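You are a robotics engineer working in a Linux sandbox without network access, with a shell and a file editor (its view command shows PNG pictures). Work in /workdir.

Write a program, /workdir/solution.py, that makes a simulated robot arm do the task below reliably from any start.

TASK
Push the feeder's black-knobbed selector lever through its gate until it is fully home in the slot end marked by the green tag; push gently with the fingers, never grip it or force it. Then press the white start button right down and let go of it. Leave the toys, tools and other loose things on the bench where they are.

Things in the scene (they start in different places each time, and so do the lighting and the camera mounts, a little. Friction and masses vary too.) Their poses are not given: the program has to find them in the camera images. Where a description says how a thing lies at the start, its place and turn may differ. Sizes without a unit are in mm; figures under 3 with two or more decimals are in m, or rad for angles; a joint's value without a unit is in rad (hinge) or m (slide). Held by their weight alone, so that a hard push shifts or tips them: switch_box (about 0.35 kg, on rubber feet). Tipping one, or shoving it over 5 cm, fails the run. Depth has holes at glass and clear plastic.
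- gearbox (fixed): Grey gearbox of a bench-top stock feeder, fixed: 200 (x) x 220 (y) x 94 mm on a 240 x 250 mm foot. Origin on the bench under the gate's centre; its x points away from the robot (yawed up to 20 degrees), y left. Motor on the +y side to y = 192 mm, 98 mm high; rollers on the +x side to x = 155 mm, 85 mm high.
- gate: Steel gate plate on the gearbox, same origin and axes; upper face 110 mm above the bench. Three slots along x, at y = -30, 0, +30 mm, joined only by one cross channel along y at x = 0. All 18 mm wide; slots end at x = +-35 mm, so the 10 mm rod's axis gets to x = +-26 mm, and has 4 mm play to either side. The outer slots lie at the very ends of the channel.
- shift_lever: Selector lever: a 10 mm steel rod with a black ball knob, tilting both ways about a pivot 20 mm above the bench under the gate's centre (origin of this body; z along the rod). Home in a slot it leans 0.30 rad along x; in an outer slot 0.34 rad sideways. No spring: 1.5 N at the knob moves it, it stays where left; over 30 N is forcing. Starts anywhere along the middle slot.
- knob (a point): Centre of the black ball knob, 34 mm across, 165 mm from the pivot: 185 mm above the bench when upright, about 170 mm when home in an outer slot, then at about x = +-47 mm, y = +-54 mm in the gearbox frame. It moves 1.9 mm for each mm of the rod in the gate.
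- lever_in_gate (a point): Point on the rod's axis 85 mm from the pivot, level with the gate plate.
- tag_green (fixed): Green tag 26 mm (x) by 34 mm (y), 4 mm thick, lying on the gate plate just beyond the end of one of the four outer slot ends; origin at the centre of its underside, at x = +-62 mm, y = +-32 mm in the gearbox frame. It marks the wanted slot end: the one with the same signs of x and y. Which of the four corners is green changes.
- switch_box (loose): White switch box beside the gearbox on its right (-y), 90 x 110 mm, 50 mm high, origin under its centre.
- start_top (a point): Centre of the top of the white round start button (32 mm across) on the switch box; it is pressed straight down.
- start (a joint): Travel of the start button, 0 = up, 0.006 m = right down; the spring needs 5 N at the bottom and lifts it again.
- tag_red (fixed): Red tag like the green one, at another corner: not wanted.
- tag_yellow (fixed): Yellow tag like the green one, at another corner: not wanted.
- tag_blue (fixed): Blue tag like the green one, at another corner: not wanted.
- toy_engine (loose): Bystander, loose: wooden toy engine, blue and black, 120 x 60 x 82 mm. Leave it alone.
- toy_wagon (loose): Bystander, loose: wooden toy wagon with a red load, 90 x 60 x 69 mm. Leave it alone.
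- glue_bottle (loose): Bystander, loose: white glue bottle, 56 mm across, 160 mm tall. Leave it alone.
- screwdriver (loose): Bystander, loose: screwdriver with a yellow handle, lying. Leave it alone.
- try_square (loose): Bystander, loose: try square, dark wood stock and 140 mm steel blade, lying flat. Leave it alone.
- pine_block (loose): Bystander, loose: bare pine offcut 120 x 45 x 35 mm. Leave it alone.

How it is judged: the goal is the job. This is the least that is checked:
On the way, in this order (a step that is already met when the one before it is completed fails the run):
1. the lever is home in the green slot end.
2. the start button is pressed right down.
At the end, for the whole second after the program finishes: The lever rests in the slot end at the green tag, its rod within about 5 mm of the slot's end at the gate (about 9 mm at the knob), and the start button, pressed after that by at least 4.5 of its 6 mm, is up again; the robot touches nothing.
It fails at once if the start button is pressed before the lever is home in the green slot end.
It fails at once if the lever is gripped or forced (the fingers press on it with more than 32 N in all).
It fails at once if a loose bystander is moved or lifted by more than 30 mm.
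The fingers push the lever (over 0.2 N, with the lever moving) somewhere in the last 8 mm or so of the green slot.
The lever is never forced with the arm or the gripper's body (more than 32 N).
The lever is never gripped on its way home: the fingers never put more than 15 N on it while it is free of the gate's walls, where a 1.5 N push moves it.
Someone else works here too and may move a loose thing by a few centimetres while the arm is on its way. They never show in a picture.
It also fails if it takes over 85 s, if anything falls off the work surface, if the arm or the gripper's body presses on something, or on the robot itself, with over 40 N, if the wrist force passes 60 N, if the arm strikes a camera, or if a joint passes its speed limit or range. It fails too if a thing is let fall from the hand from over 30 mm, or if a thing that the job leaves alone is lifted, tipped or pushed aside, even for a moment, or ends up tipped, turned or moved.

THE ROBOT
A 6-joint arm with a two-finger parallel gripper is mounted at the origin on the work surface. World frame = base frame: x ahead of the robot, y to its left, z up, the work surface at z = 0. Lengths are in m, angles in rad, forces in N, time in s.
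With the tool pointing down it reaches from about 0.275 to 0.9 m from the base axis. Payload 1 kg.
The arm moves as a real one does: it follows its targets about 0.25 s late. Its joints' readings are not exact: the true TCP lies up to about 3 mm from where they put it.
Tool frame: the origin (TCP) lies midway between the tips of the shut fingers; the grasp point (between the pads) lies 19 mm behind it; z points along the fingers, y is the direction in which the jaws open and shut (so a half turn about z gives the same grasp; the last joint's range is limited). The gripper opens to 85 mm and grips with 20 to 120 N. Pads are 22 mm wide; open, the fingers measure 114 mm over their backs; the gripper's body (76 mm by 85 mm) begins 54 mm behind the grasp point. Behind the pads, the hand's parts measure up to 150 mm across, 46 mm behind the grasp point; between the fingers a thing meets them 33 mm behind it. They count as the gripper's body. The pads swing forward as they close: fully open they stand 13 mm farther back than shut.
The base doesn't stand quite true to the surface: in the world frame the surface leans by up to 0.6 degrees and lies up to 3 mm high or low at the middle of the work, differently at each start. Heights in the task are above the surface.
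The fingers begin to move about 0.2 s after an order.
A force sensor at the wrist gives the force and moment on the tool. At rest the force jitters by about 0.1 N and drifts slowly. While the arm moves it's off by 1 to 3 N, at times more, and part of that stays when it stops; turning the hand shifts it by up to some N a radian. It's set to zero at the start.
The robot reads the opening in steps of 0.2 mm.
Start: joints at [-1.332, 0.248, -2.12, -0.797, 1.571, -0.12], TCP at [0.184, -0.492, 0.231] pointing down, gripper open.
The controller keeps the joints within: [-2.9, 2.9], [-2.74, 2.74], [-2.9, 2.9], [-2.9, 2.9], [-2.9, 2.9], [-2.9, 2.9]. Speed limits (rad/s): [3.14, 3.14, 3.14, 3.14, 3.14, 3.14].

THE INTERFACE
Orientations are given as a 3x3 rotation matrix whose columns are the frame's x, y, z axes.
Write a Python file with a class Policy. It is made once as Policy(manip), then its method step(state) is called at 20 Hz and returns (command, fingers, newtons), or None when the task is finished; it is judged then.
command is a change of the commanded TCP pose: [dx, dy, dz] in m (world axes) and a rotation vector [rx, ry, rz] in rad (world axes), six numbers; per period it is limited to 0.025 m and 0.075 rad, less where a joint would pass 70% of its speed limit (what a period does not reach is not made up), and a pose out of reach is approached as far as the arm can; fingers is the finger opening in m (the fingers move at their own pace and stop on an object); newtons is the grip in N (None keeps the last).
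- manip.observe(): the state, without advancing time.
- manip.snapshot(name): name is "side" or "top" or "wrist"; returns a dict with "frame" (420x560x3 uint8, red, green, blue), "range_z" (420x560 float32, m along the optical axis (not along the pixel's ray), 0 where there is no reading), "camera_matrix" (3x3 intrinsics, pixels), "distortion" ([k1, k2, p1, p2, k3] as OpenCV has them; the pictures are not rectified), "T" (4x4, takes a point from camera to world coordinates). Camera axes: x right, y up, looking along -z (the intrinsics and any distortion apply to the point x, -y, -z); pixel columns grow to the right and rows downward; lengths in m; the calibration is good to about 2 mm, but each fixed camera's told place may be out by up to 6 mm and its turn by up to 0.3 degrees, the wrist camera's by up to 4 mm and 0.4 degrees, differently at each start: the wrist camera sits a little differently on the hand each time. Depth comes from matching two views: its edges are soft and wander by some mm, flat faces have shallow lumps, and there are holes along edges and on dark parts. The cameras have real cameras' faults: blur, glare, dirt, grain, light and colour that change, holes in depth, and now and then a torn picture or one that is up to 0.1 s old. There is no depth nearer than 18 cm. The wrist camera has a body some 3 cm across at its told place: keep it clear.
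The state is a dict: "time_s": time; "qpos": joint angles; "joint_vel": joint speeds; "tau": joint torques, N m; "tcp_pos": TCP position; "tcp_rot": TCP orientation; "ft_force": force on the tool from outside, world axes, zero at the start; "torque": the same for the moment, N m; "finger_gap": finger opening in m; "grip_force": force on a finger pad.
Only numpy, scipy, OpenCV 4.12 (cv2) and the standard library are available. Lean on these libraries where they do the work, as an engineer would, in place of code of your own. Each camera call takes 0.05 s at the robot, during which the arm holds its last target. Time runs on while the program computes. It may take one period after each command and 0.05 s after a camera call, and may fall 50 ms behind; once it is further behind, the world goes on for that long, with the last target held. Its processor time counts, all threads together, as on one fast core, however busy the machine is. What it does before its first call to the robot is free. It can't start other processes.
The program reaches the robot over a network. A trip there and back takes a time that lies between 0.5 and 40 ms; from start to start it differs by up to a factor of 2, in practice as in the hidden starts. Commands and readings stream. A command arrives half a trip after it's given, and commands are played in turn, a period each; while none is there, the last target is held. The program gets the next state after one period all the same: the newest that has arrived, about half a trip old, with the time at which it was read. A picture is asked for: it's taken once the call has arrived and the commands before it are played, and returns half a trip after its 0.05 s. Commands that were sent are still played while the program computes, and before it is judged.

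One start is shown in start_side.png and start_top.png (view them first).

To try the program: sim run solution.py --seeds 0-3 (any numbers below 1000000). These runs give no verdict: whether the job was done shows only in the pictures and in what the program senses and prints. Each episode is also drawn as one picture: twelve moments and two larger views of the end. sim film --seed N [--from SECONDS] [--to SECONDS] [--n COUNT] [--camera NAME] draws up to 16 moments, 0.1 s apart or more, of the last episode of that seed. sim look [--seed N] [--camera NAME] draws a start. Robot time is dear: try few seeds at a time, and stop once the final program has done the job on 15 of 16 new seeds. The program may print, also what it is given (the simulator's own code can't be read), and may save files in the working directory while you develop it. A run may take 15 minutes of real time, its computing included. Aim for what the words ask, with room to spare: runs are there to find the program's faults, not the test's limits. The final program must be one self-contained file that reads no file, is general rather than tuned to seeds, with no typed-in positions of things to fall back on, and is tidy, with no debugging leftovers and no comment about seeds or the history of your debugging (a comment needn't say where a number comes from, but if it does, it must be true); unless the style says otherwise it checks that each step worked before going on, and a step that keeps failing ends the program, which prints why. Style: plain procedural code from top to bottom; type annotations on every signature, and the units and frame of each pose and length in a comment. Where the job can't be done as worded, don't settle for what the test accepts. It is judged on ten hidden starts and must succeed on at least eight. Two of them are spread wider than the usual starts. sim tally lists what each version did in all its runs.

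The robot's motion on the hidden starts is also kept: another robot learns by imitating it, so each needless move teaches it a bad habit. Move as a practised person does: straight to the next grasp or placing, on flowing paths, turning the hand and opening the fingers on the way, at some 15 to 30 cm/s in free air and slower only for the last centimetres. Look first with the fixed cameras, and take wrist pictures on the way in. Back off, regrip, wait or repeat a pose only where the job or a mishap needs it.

View /workdir/start_side.png

View /workdir/start_top.png

```bash
cd /workdir; ls -la; sim --help; sim run --help; sim look --help; sim film --help; python3 -V; nproc
```

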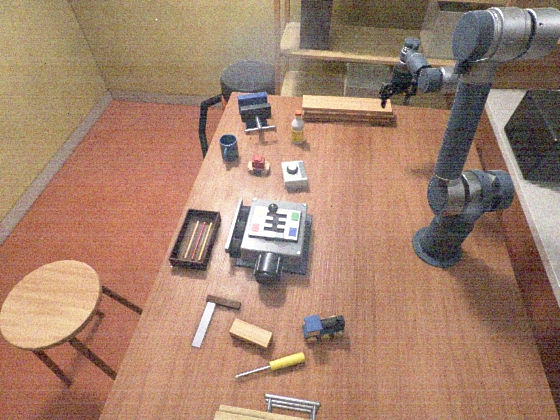

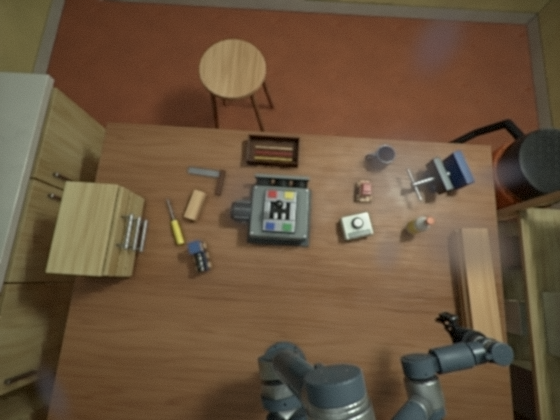

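```text
total 800
drwxr-xr-x  3 agent agent   4096 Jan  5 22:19 .
drwxr-xr-x 23 root  root    4096 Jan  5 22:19 ..
drwxr-xr-x  2 agent agent   4096 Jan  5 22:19 pics
-rw-r--r--  1 agent agent 498131 Jan  1  1970 start_side.png
-rw-r--r--  1 agent agent 305850 Jan  1  1970 start_top.png
usage: sim [-h] {run,look,film,tally} ...

positional arguments:
  {run,look,film,tally}

options:
  -h, --help            show this help message and exit
usage: sim run [-h] [--seeds SEEDS] [--film] program

positional arguments:
  program

options:
  -h, --help     show this help message and exit
  --seeds SEEDS
  --film
usage: sim look [-h] [--seed SEED] [--camera CAMERA]

options:
  -h, --help       show this help message and exit
  --seed SEED
  --camera CAMERA
usage: sim film [-h] [--seed SEED] [--from START] [--to STOP] [--n N]
                [--camera CAMERA]

options:
  -h, --help       show this help message and exit
  --seed SEED
  --from START
  --to STOP
  --n N
  --camera CAMERA
Python 3.13.15
4
```

```bash
cd /workdir; mkdir -p data; cat > probe.py <<'E'
import numpy as np, pickle, time, os
class Policy:
    def __init__(s, m): s.m=m
    def step(s, st):
        d={n:s.m.snapshot(n) for n in ("top","side","wrist")}
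        d["st"]=st
        k=len([f for f in os.listdir("/workdir/data") if f.startswith("p")])
        pickle.dump(d,open(f"/workdir/data/p{k}.pkl","wb"))
        if k==0:
            np.set_printoptions(precision=4,suppress=True)
            print(st)
            for n in ("top","side","wrist"): print(n,d[n]["camera_matrix"],d[n]["distortion"],d[n]["T"],d[n].keys())
        return None
E
sim run probe.py --seeds 0-7; ls data pics; python3 -c "import cv2,scipy,matplotlib"
```

```text
seed 0: ran (1.51 s)
  peaks (forces smoothed over 0.04 s; joint_speed as a share of its limit): {'wrist_N': 0.58, 'joint_speed': 0.01}
seed 1: ran (1.5 s)
  peaks (forces smoothed over 0.04 s; joint_speed as a share of its limit): {'wrist_N': 0.05, 'joint_speed': 0.0}
seed 2: ran (1.51 s)
  peaks (forces smoothed over 0.04 s; joint_speed as a share of its limit): {'wrist_N': 0.58, 'joint_speed': 0.01}
seed 3: ran (1.48 s)
  peaks (forces smoothed over 0.04 s; joint_speed as a share of its limit): {'wrist_N': 0.59, 'joint_speed': 0.01}
  printed:
    {'time_s': 0.0, 'qpos': array([-1.332 ,  0.2534, -2.1268, -0.7909,  1.5709, -0.1201]), 'joint_vel': array([-0.0025,  0.0157, -0.0203,  0.0199, -0.0023, -0.001 ]), 'tau': array([ -0.2127, -21.1693,  11.9948,  -3.4089,  -0.0064,  -0.0012]), 'tcp_pos': array([ 0.1833, -0.4867,  0.2244]), 'tcp_rot': array([[ 0.3512, -0.9363, -0.0043],
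           [-0.9361, -0.3512,  0.018 ],
           [-0.0184, -0.0024, -0.9998]]), 'ft_force': array([0., 0., 0.]), 'torque': array([-0.0041,  0.0006,  0.0032]), 'grip_force': 0.0, 'finger_gap': 0.085425}
    top [[304.71     0.     283.5833]
     [  0.     304.71   213.1867]
     [  0.       0.       1.    ]] [0. 0. 0. 0. 0.] [[ 0.0895  0.9736 -0.21    0.3066]
     [-0.996   0.0888 -0.013   0.017 ]
     [ 0.006   0.2103  0.9776  1.2633]
     [ 0.      0.      0.      1.    ]] dict_keys(['frame', 'range_z', 'camera_matrix', 'distortion', 'T'])
    side [[343.7175   0.     281.565 ]
     [  0.     343.1925 212.7812]
     [  0.       0.       1.    ]] [-0.0536  0.0599  0.0004  0.0013 -0.0205] [[-0.9876  0.1148 -0.1071  0.4336]
     [-0.1569 -0.7379  0.6564  0.7553]
     [-0.0037  0.6651  0.7467  0.999 ]
     [ 0.      0.      0.      1.    ]] dict_keys(['frame', 'range_z', 'camera_matrix', 'distortion', 'T'])
    wrist [[381.7333   0.     279.5   ]
     [  0.     383.3783 209.5   ]
     [  0.       0.       1.    ]] [-0.0518  0.055   0.      0.      0.    ] [[-0.9363  0.3314  0.116   0.199 ]
     [-0.3511 -0.8812 -0.3165 -0.5717]
     [-0.0027 -0.3371  0.9415  0.3662]
     [ 0.      0.      0.      1.    ]] dict_keys(['frame', 'range_z', 'camera_matrix', 'distortion', 'T'])
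seed 4: ran (1.48 s)
  peaks (forces smoothed over 0.04 s; joint_speed as a share of its limit): {'wrist_N': 0.56, 'joint_speed': 0.01}
seed 5: ran (1.49 s)
  peaks (forces smoothed over 0.04 s; joint_speed as a share of its limit): {'wrist_N': 0.03, 'joint_speed': 0.0}
seed 6: ran (1.49 s)
  peaks (forces smoothed over 0.04 s; joint_speed as a share of its limit): {'wrist_N': 0.05, 'joint_speed': 0.0}
seed 7: ran (1.48 s)
  peaks (forces smoothed over 0.04 s; joint_speed as a share of its limit): {'wrist_N': 0.59, 'joint_speed': 0.01}
8 run
data:
p0.pkl
p1.pkl
p2.pkl
p3.pkl
p4.pkl
p5.pkl
p6.pkl
p7.pkl

pics:
Traceback (most recent call last):
  File "<string>", line 1, in <module>
    import cv2,scipy,matplotlib
ModuleNotFoundError: No module named 'matplotlib'
```

```bash
cd /workdir; ls . pics; cat > v.py <<'E'
import numpy as np, pickle, cv2
np.set_printoptions(precision=4,suppress=True)
def cloud(s):
    h,w=s["range_z"].shape
    uv=np.stack(np.meshgrid(np.arange(w),np.arange(h)),-1).reshape(-1,1,2).astype(np.float32)
    n=cv2.undistortPoints(uv,s["camera_matrix"],np.array(s["distortion"])).reshape(h,w,2)
    z=s["range_z"]
    p=np.stack([n[...,0]*z,-n[...,1]*z,-z],-1)
    return p@s["T"][:3,:3].T+s["T"][:3,3]
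if __name__=="__main__":
  for cam,box in (("top",(190,130,430,300)),("side",(170,130,410,300))):
    rows=[]
    for k in range(8):
        d=pickle.load(open(f"data/p{k}.pkl","rb")); s=d[cam]
        P=cloud(s); hm=cv2.applyColorMap(np.clip((P[...,2]+.02)/.22*255,0,255).astype(np.uint8),cv2.COLORMAP_TURBO); hm[s["range_z"]==0]=0
        x0,y0,x1,y1=box
        rows.append(cv2.resize(np.hstack([s["frame"][y0:y1,x0:x1,::-1],hm[y0:y1,x0:x1]]),None,fx=2,fy=2,interpolation=cv2.INTER_CUBIC))
        st=d["st"];T=np.eye(4);T[:3,:3]=st["tcp_rot"];T[:3,3]=st["tcp_pos"]
        if cam=="top": print(np.linalg.inv(T)@d["wrist"]["T"], s["T"][:3,3])
    cv2.imwrite(f"{cam}.png",np.vstack([np.hstack(rows[i:i+2]) for i in range(0,8,2)]))
E
python3 v.py
```

View /workdir/top.png

View /workdir/side.png

```text
.:
data
pics
probe.py
start_side.png
start_top.png

pics:
[[-0.0001  0.9475  0.3197  0.0825]
 [ 1.      0.      0.0004  0.0148]
 [ 0.0003  0.3197 -0.9475 -0.1434]
 [ 0.      0.      0.      1.    ]] [0.3066 0.017  1.2633]
[[-0.0001  0.9472  0.3207  0.0824]
 [ 1.     -0.      0.0005  0.0147]
 [ 0.0005  0.3207 -0.9472 -0.143 ]
 [ 0.      0.      0.      1.    ]] [0.3052 0.0212 1.264 ]
[[-0.0002  0.9474  0.3201  0.0825]
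 [ 1.      0.      0.0005  0.0147]
 [ 0.0004  0.3201 -0.9474 -0.1432]
 [ 0.      0.      0.      1.    ]] [0.3124 0.003  1.2435]
[[-0.0001  0.9473  0.3203  0.0824]
 [ 1.     -0.      0.0005  0.0148]
 [ 0.0005  0.3203 -0.9473 -0.1431]
 [ 0.      0.      0.      1.    ]] [0.3039 0.0287 1.2663]
[[-0.0002  0.9472  0.3207  0.0824]
 [ 1.      0.      0.0005  0.0148]
 [ 0.0005  0.3207 -0.9472 -0.143 ]
 [ 0.      0.      0.      1.    ]] [0.3049 0.0216 1.2522]
[[-0.      0.9472  0.3207  0.0824]
 [ 1.     -0.0001  0.0005  0.0147]
 [ 0.0005  0.3207 -0.9472 -0.1429]
 [ 0.      0.      0.      1.    ]] [0.3408 0.0042 1.2594]
[[-0.0001  0.9475  0.3197  0.0825]
 [ 1.     -0.      0.0004  0.0148]
 [ 0.0004  0.3197 -0.9475 -0.1434]
 [ 0.      0.      0.      1.    ]] [0.3032 0.0097 1.2699]
[[-0.0001  0.9475  0.3198  0.0825]
 [ 1.     -0.      0.0004  0.0147]
 [ 0.0004  0.3198 -0.9475 -0.1434]
 [ 0.      0.      0.      1.    ]] [0.2857 0.001  1.246 ]
```

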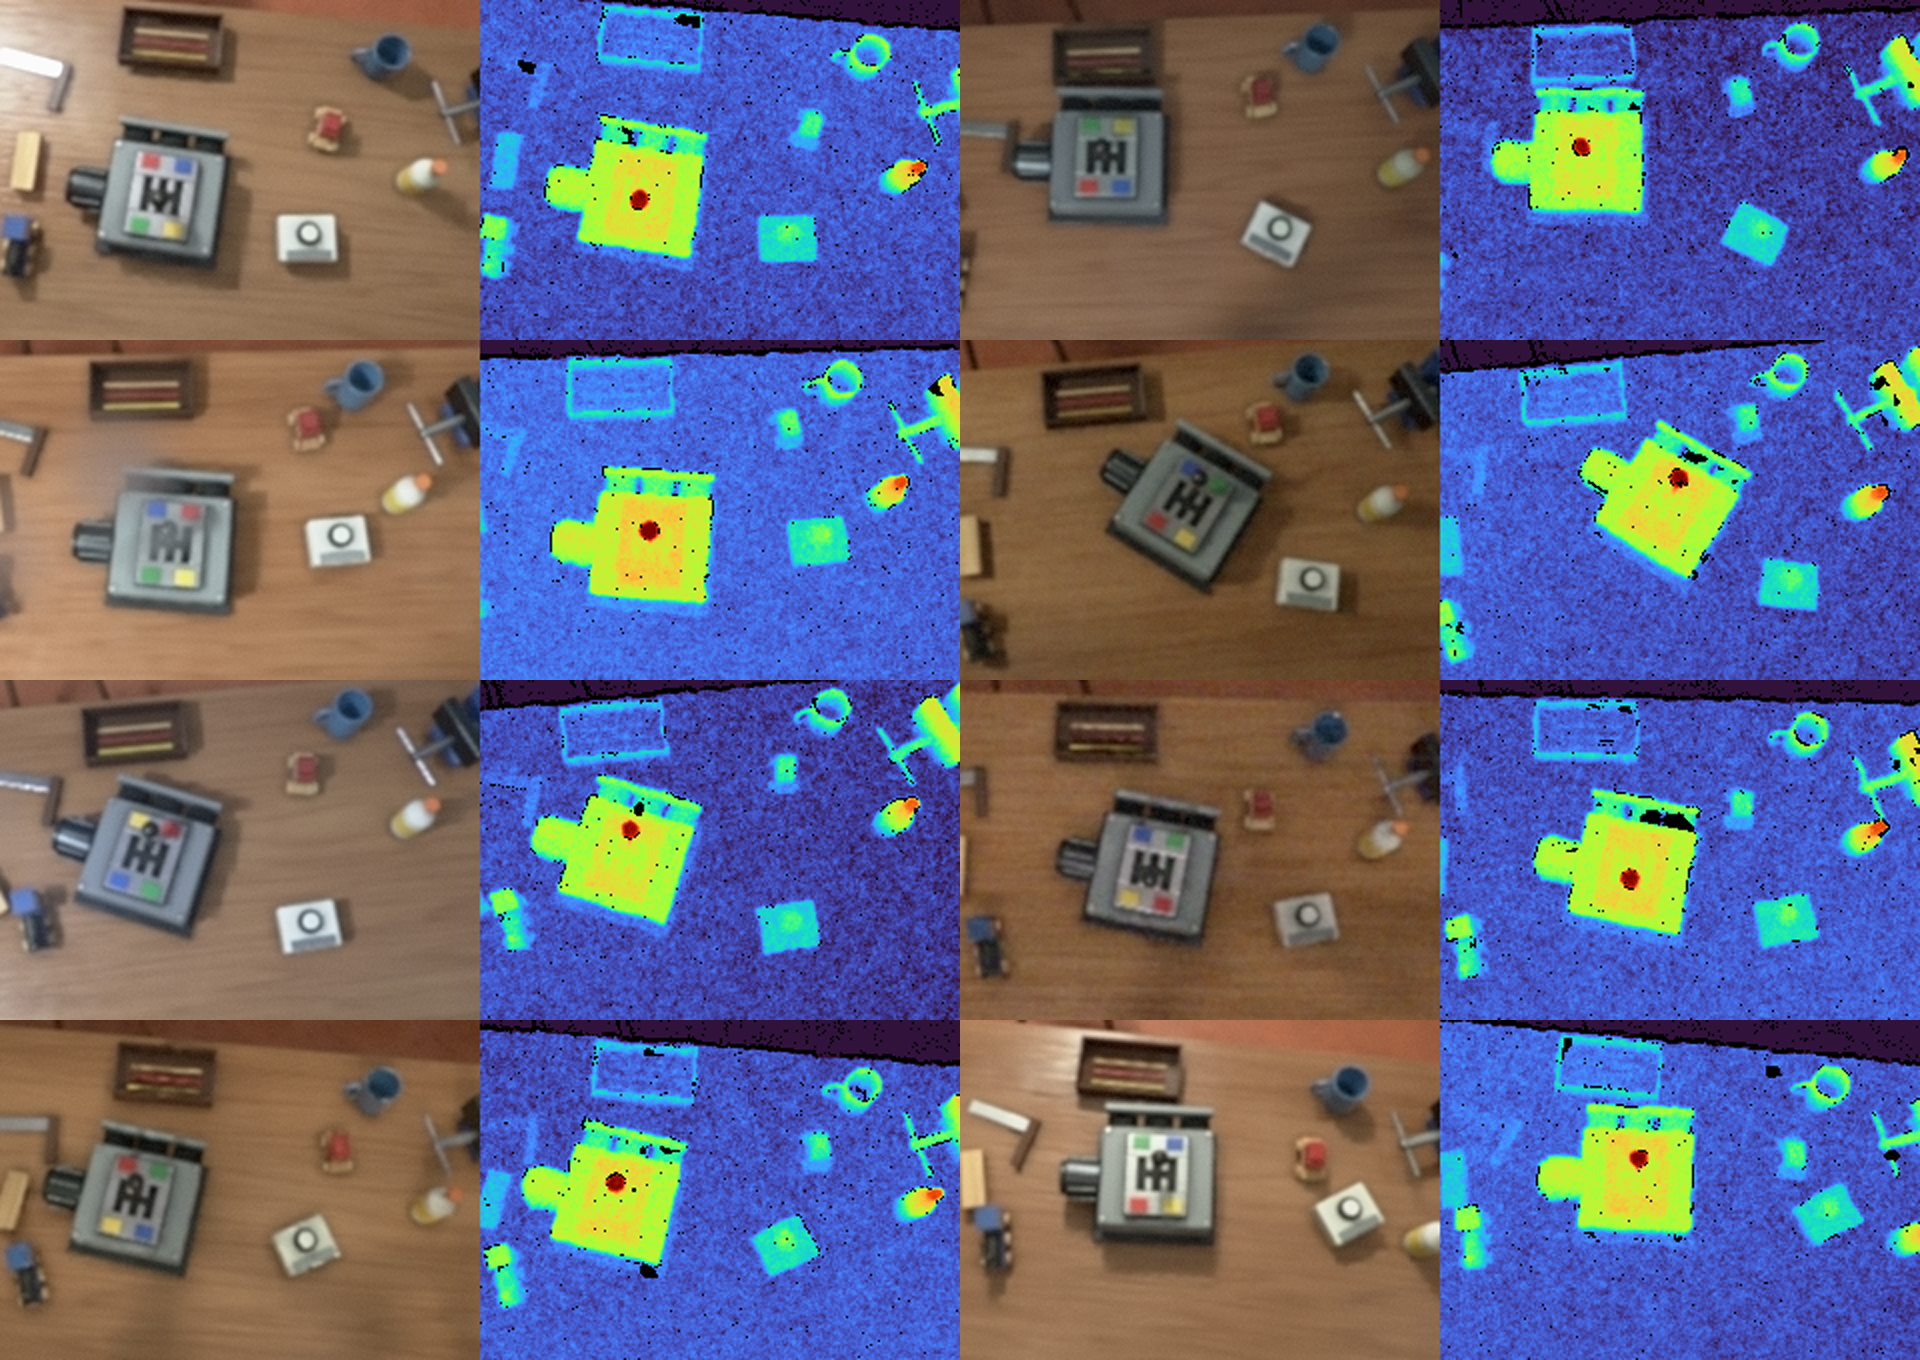

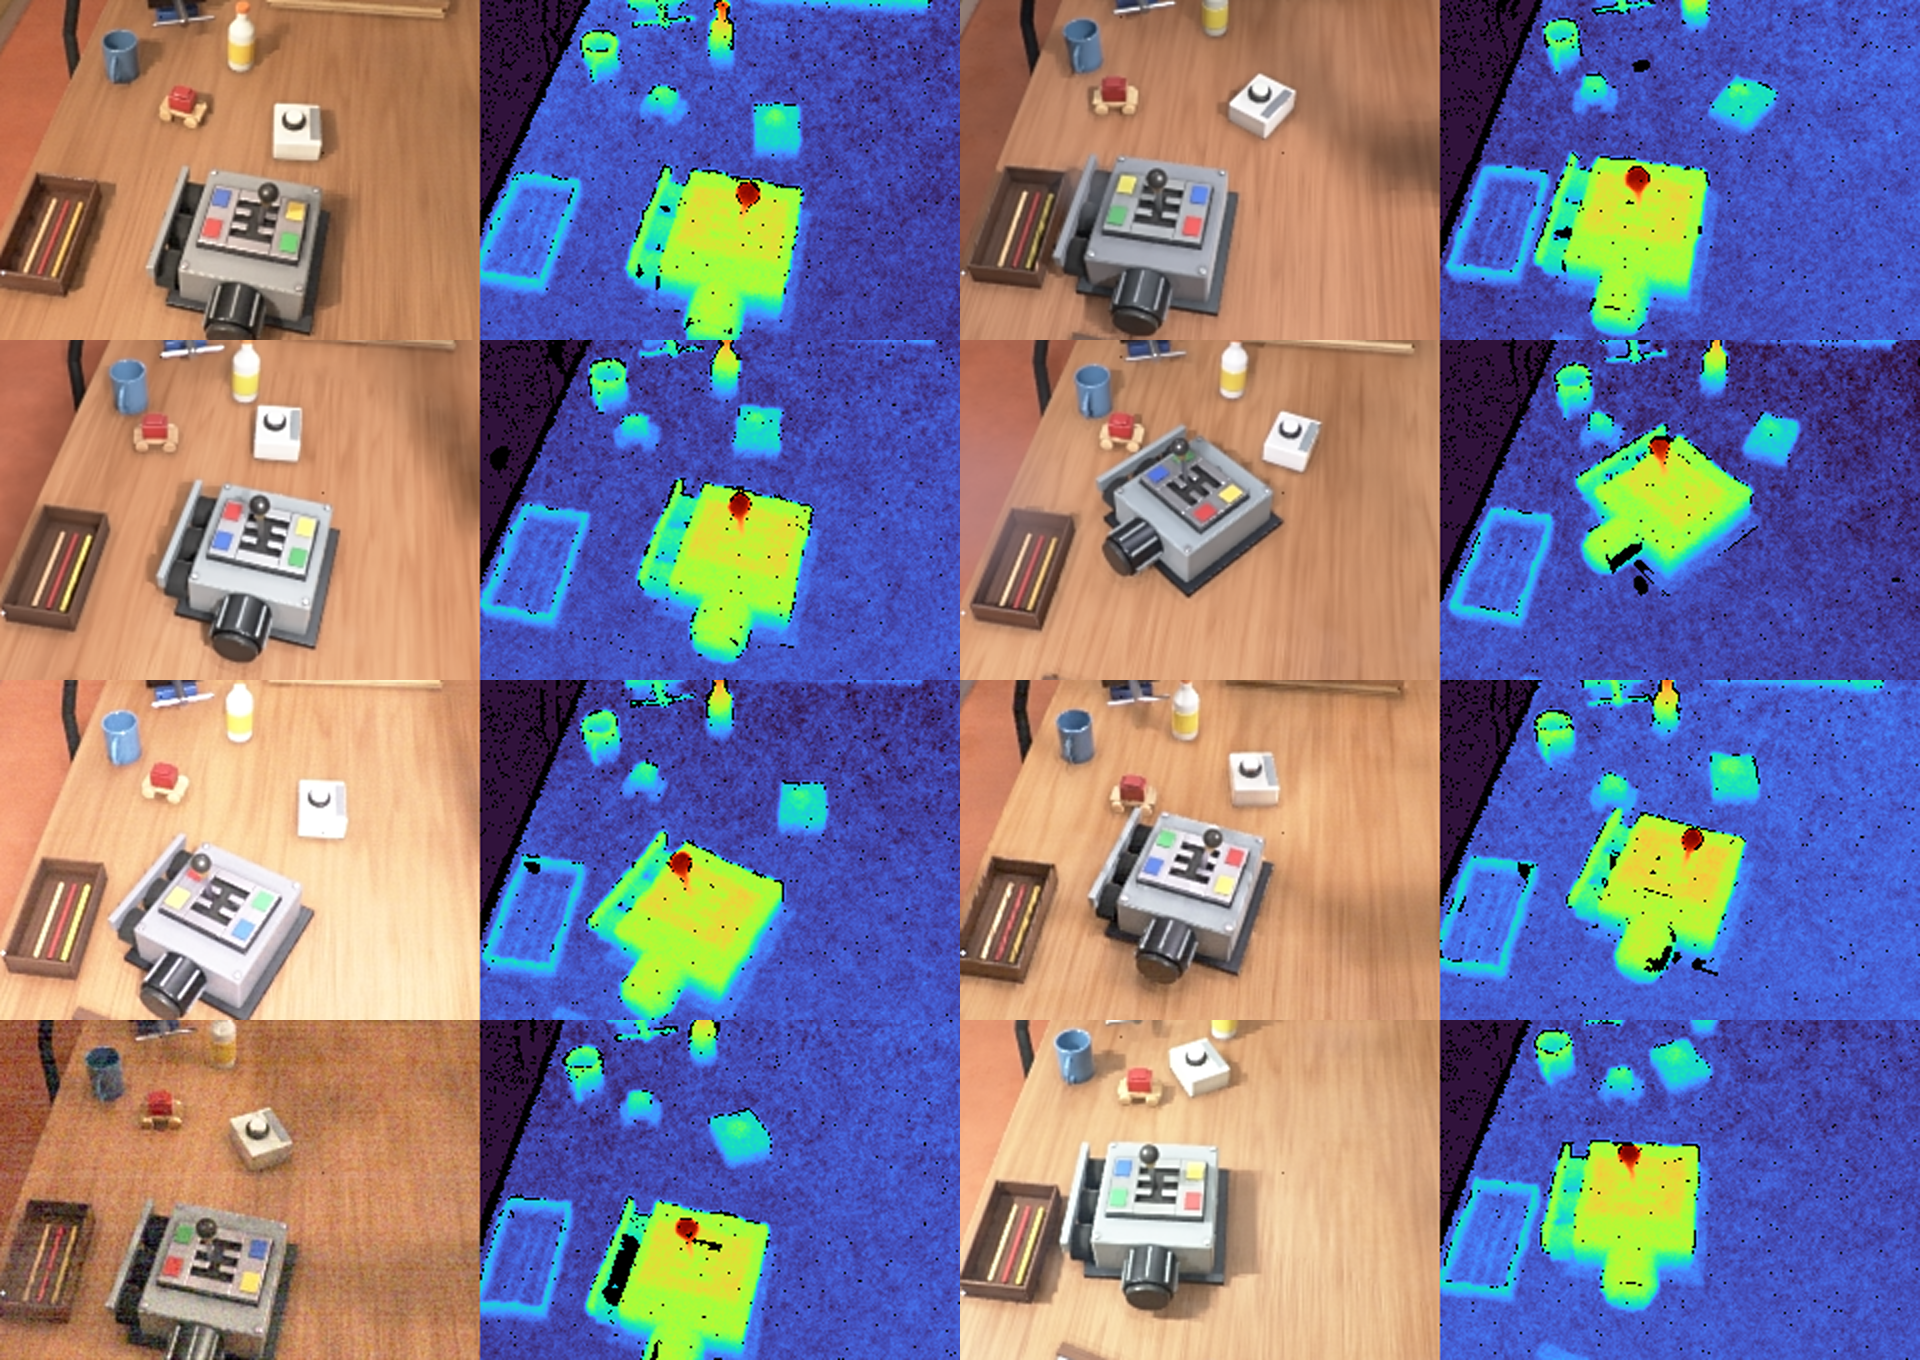

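```bash
cd /workdir; cat > coarse.py <<'E'
import numpy as np, cv2
from scipy.spatial.transform import Rotation
def rays(shot, px):
    n=cv2.undistortPoints(np.asarray(px,np.float32).reshape(-1,1,2),shot["camera_matrix"],np.asarray(shot["distortion"],float)).reshape(-1,2)
    return np.c_[n[:,0],-n[:,1],-np.ones(len(n))]@shot["T"][:3,:3].T
def cloud(shot,stride=1):
    z=shot["range_z"][::stride,::stride]; r,c=np.nonzero(z>0)
    return shot["T"][:3,3]+rays(shot,np.c_[c,r]*stride)*z[r,c,None]
def bench(P):
    Q=P[(np.abs(P[:,2])<.025)&(np.hypot(P[:,0],P[:,1])<.9)&(P[:,0]>.15)][::7]
    for tol in (.012,.007,.007):
        A=np.c_[Q[:,:2],np.ones(len(Q))]; c=np.linalg.lstsq(A,Q[:,2],rcond=None)[0]; Q=Q[np.abs(A@c-Q[:,2])<tol]
    return c
def blobs(P,h,lo,hi,openw):
    C=.005
    Q=P[(h>lo)&(h<hi)&(P[:,0]>.2)&(np.hypot(P[:,0],P[:,1])<.95)]
    m=np.zeros((400,200),np.uint8); m[((Q[:,1]+1)/C).astype(int),(Q[:,0]/C).astype(int)]=1
    m=cv2.morphologyEx(m,cv2.MORPH_CLOSE,np.ones((3,3),np.uint8))
    k=int(openw/C)|1
    m=cv2.morphologyEx(m,cv2.MORPH_OPEN,cv2.getStructuringElement(cv2.MORPH_ELLIPSE,(k,k)))
    out=[]
    for c in cv2.findContours(m,cv2.RETR_EXTERNAL,cv2.CHAIN_APPROX_NONE)[0]:
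        (x,y),(w,l),a=cv2.minAreaRect(c); out.append(np.array([(x+.5)*C,(y+.5)*C-1,(w+1)*C,(l+1)*C,(a+45)%90-45]))
    return out
E
cat > t.py <<'E'
from coarse import *
import pickle
np.set_printoptions(precision=4,suppress=True)
for k in range(8):
  d=pickle.load(open(f"data/p{k}.pkl","rb"))
  for cam in ("top","side"):
    P=cloud(d[cam]);c=bench(P);h=P[:,2]-P[:,:2]@c[:2]-c[2]
    print(k,cam,c,blobs(P,h,.08,.2,.14),blobs(P,h,.04,.075,.065))
E
python3 t.py
cat coarse.py > probe2.py; cat >> probe2.py <<'E'
import pickle
class Policy:
    def __init__(s,m): s.m=m; s.g=s.run(); s.log=[]; s.pics=[]
    def step(s,st):
        s.st=st
        return next(s.g,None)
    def go(s,p,yaw,speed=.25,wait=12):
        R=np.array([[np.cos(yaw),np.sin(yaw),0],[np.sin(yaw),-np.cos(yaw),0],[0,0,-1]])
        d=p-s.p; r=Rotation.from_matrix(R@s.R.T).as_rotvec(); n=int(np.linalg.norm(d)/speed*20*1.3)+6
        u=np.linspace(0,1,n+1); u=np.r_[np.diff(3*u*u-2*u**3),np.zeros(wait)]
        for a in u:
            s.p=s.p+d*a; s.log.append((s.p.copy(),s.st)); yield np.r_[d*a,r*a],0.0,20
        s.R=R
        s.pics.append((s.m.snapshot("wrist"),s.st))
    def run(s):
        s.p=s.st["tcp_pos"].copy(); s.R=s.st["tcp_rot"].copy()
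        top=s.m.snapshot("top"); side=s.m.snapshot("side")
        P=cloud(top);c=bench(P);h=P[:,2]-P[:,:2]@c[:2]-c[2]
        g=min(blobs(P,h,.08,.2,.14),key=lambda b:abs(b[1])); b=min(blobs(P,h,.04,.075,.065),key=lambda b:np.hypot(b[0]-g[0],b[1]-g[1]+.28))
        yaw=np.radians(g[4])
        yield from s.go(np.r_[g[0]-.01,g[1],.30],yaw)
        yield from s.go(np.r_[g[0]-.01,g[1],.235],yaw,.05)
        yield from s.go(np.r_[b[0],b[1],.22],yaw)
        yield from s.go(np.r_[b[0],b[1],.13],yaw)
        pickle.dump(dict(top=top,side=side,log=s.log,pics=s.pics,g=g,b=b),open(f"/workdir/data/w{int(g[0]*1e4)}.pkl","wb"))
E
```

```text
0 top [ 0.011  -0.0003 -0.0049] [array([0.45  , 0.6975, 0.245 , 0.32  , 0.    ]), array([0.495 , 0.0825, 0.235 , 0.2   , 0.    ])] [array([ 0.445 , -0.2175,  0.115 ,  0.09  ,  0.    ]), array([ 0.382 , -0.719 ,  0.365 ,  0.1348,  3.3665])]
0 side [ 0.0115 -0.0027 -0.0082] [array([  0.5009,   0.1207,   0.1646,   0.2089, -15.2551])] [array([ 0.4457, -0.2155,  0.0887,  0.121 ,  7.125 ]), array([  0.3713,  -0.6912,   0.0899,   0.0863, -45.    ]), array([ 0.5175, -0.6975,  0.105 ,  0.085 ,  0.    ]), array([  0.2575,  -0.7175,   0.1125,   0.0935, -18.435 ])]
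1 top [-0.008   0.005   0.0002] [array([  0.4393,   0.71  ,   0.2315,   0.3318, -25.0169]), array([0.6   , 0.1075, 0.235 , 0.2   , 0.    ])] [array([  0.443 ,  -0.229 ,   0.1101,   0.0967, -26.565 ]), array([ 0.3805, -0.7082,  0.3605,  0.1379,  2.7263])]
1 side [-0.0091 -0.0017  0.0032] [array([0.5975, 0.1425, 0.155 , 0.185 , 0.    ])] [array([  0.4388,  -0.2362,   0.1146,   0.0828, -45.    ]), array([ 0.4675, -0.6825,  0.075 ,  0.135 ,  0.    ]), array([ 0.2826, -0.7087,  0.1703,  0.1146,  4.7636])]
2 top [0.0001 0.007  0.008 ] [array([  0.4524,   0.6888,   0.2227,   0.3325, -17.6501]), array([0.5075, 0.0475, 0.235 , 0.205 , 0.    ])] [array([ 0.515 , -0.2925,  0.115 ,  0.09  ,  0.    ]), array([ 0.3824, -0.7117,  0.3709,  0.1384,  3.8141])]
2 side [-0.0038  0.0075  0.0008] [array([0.5025, 0.0875, 0.165 , 0.195 , 0.    ])] [array([  0.6375,   0.0925,   0.0686,   0.0686, -45.    ]), array([  0.6275,  -0.0025,   0.0616,   0.0616, -45.    ]), array([ 0.51 , -0.285,  0.11 ,  0.08 ,  0.   ]), array([ 0.4231, -0.6988,  0.2655,  0.1221,  1.6366])]
3 top [ 0.0062  0.0075 -0.0018] [array([  0.4487,   0.7006,   0.2332,   0.3305, -23.6294]), array([  0.5656,  -0.0522,   0.2306,   0.1684, -32.7352])] [array([ 0.4062, -0.3027,  0.116 ,  0.093 , -9.4623]), array([ 0.3844, -0.7176,  0.373 ,  0.143 ,  2.6026])]
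3 side [ 0.0084  0.0085 -0.0089] [array([ 0.5698, -0.0383,  0.2376,  0.1774, 29.7449])] [array([  0.41  ,  -0.2825,   0.0934,   0.0792, -45.    ]), array([ 0.4152, -0.7004,  0.2056,  0.1239,  4.3987])]
4 top [ 0.0017  0.009  -0.0037] [array([ 0.473 ,  0.6865,  0.2644,  0.2085, 26.5651]), array([  0.561 ,   0.097 ,   0.2308,   0.204 , -26.565 ])] [array([ 0.4  , -0.215,  0.11 ,  0.09 ,  0.   ]), array([ 0.3801, -0.7141,  0.3648,  0.1375,  4.0856])]
4 side [ 0.002   0.0115 -0.0021] [array([ 0.5525,  0.1125,  0.2407,  0.2047, 33.6901])] [array([ 0.4 , -0.21,  0.11,  0.09,  0.  ]), array([ 0.3499, -0.7044,  0.2997,  0.1165,  1.3639])]
5 top [-0.0059 -0.0022  0.0049] [array([0.4475, 0.7   , 0.25  , 0.325 , 0.    ]), array([  0.5381,  -0.0001,   0.2281,   0.2063, -14.0362])] [array([ 0.454 , -0.3145,  0.0951,  0.1141, 18.4349]), array([ 0.381 , -0.7183,  0.3679,  0.1368,  3.9452])]
5 side [-0.0025  0.0008  0.0052] [array([0.545 , 0.0375, 0.175 , 0.2   , 0.    ])] [array([ 0.4528, -0.2912,  0.096 ,  0.0947, 14.0362]), array([ 0.3175, -0.7   ,  0.11  ,  0.215 ,  0.    ]), array([  0.4947,  -0.7184,   0.0926,   0.1305, -16.6992])]
6 top [-0.0059 -0.0016  0.005 ] [array([0.4525, 0.7   , 0.25  , 0.325 , 0.    ])] [array([  0.49  ,  -0.215 ,   0.0969,   0.104 , -45.    ]), array([ 0.3773, -0.716 ,  0.3584,  0.1405,  2.9357])]
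6 side [-0.0067  0.0008  0.0015] [array([0.555 , 0.1675, 0.165 , 0.2   , 0.    ])] [array([  0.5   ,  -0.215 ,   0.0969,   0.1111, -45.    ]), array([  0.52  ,  -0.6775,   0.0651,   0.0651, -45.    ]), array([ 0.2925, -0.715 ,  0.12  ,  0.105 ,  0.    ])]
7 top [ 0.0092  0.0073 -0.0021] [array([  0.4413,   0.6883,   0.221 ,   0.3246, -17.7447]), array([0.5975, 0.02  , 0.23  , 0.205 , 0.    ])] [array([  0.5738,  -0.3712,   0.0863,   0.1111, -45.    ]), array([ 0.3799, -0.7158,  0.3672,  0.136 ,  4.2892])]
7 side [ 0.0059  0.0074 -0.0025] [array([ 0.6006,  0.0596,  0.2041,  0.1688, 11.3099])] [array([ 0.5778, -0.3729,  0.093 ,  0.12  , 36.8699]), array([  0.3175,  -0.6925,   0.0616,   0.0616, -45.    ]), array([ 0.46  , -0.6975,  0.115 ,  0.2   ,  0.    ])]
```

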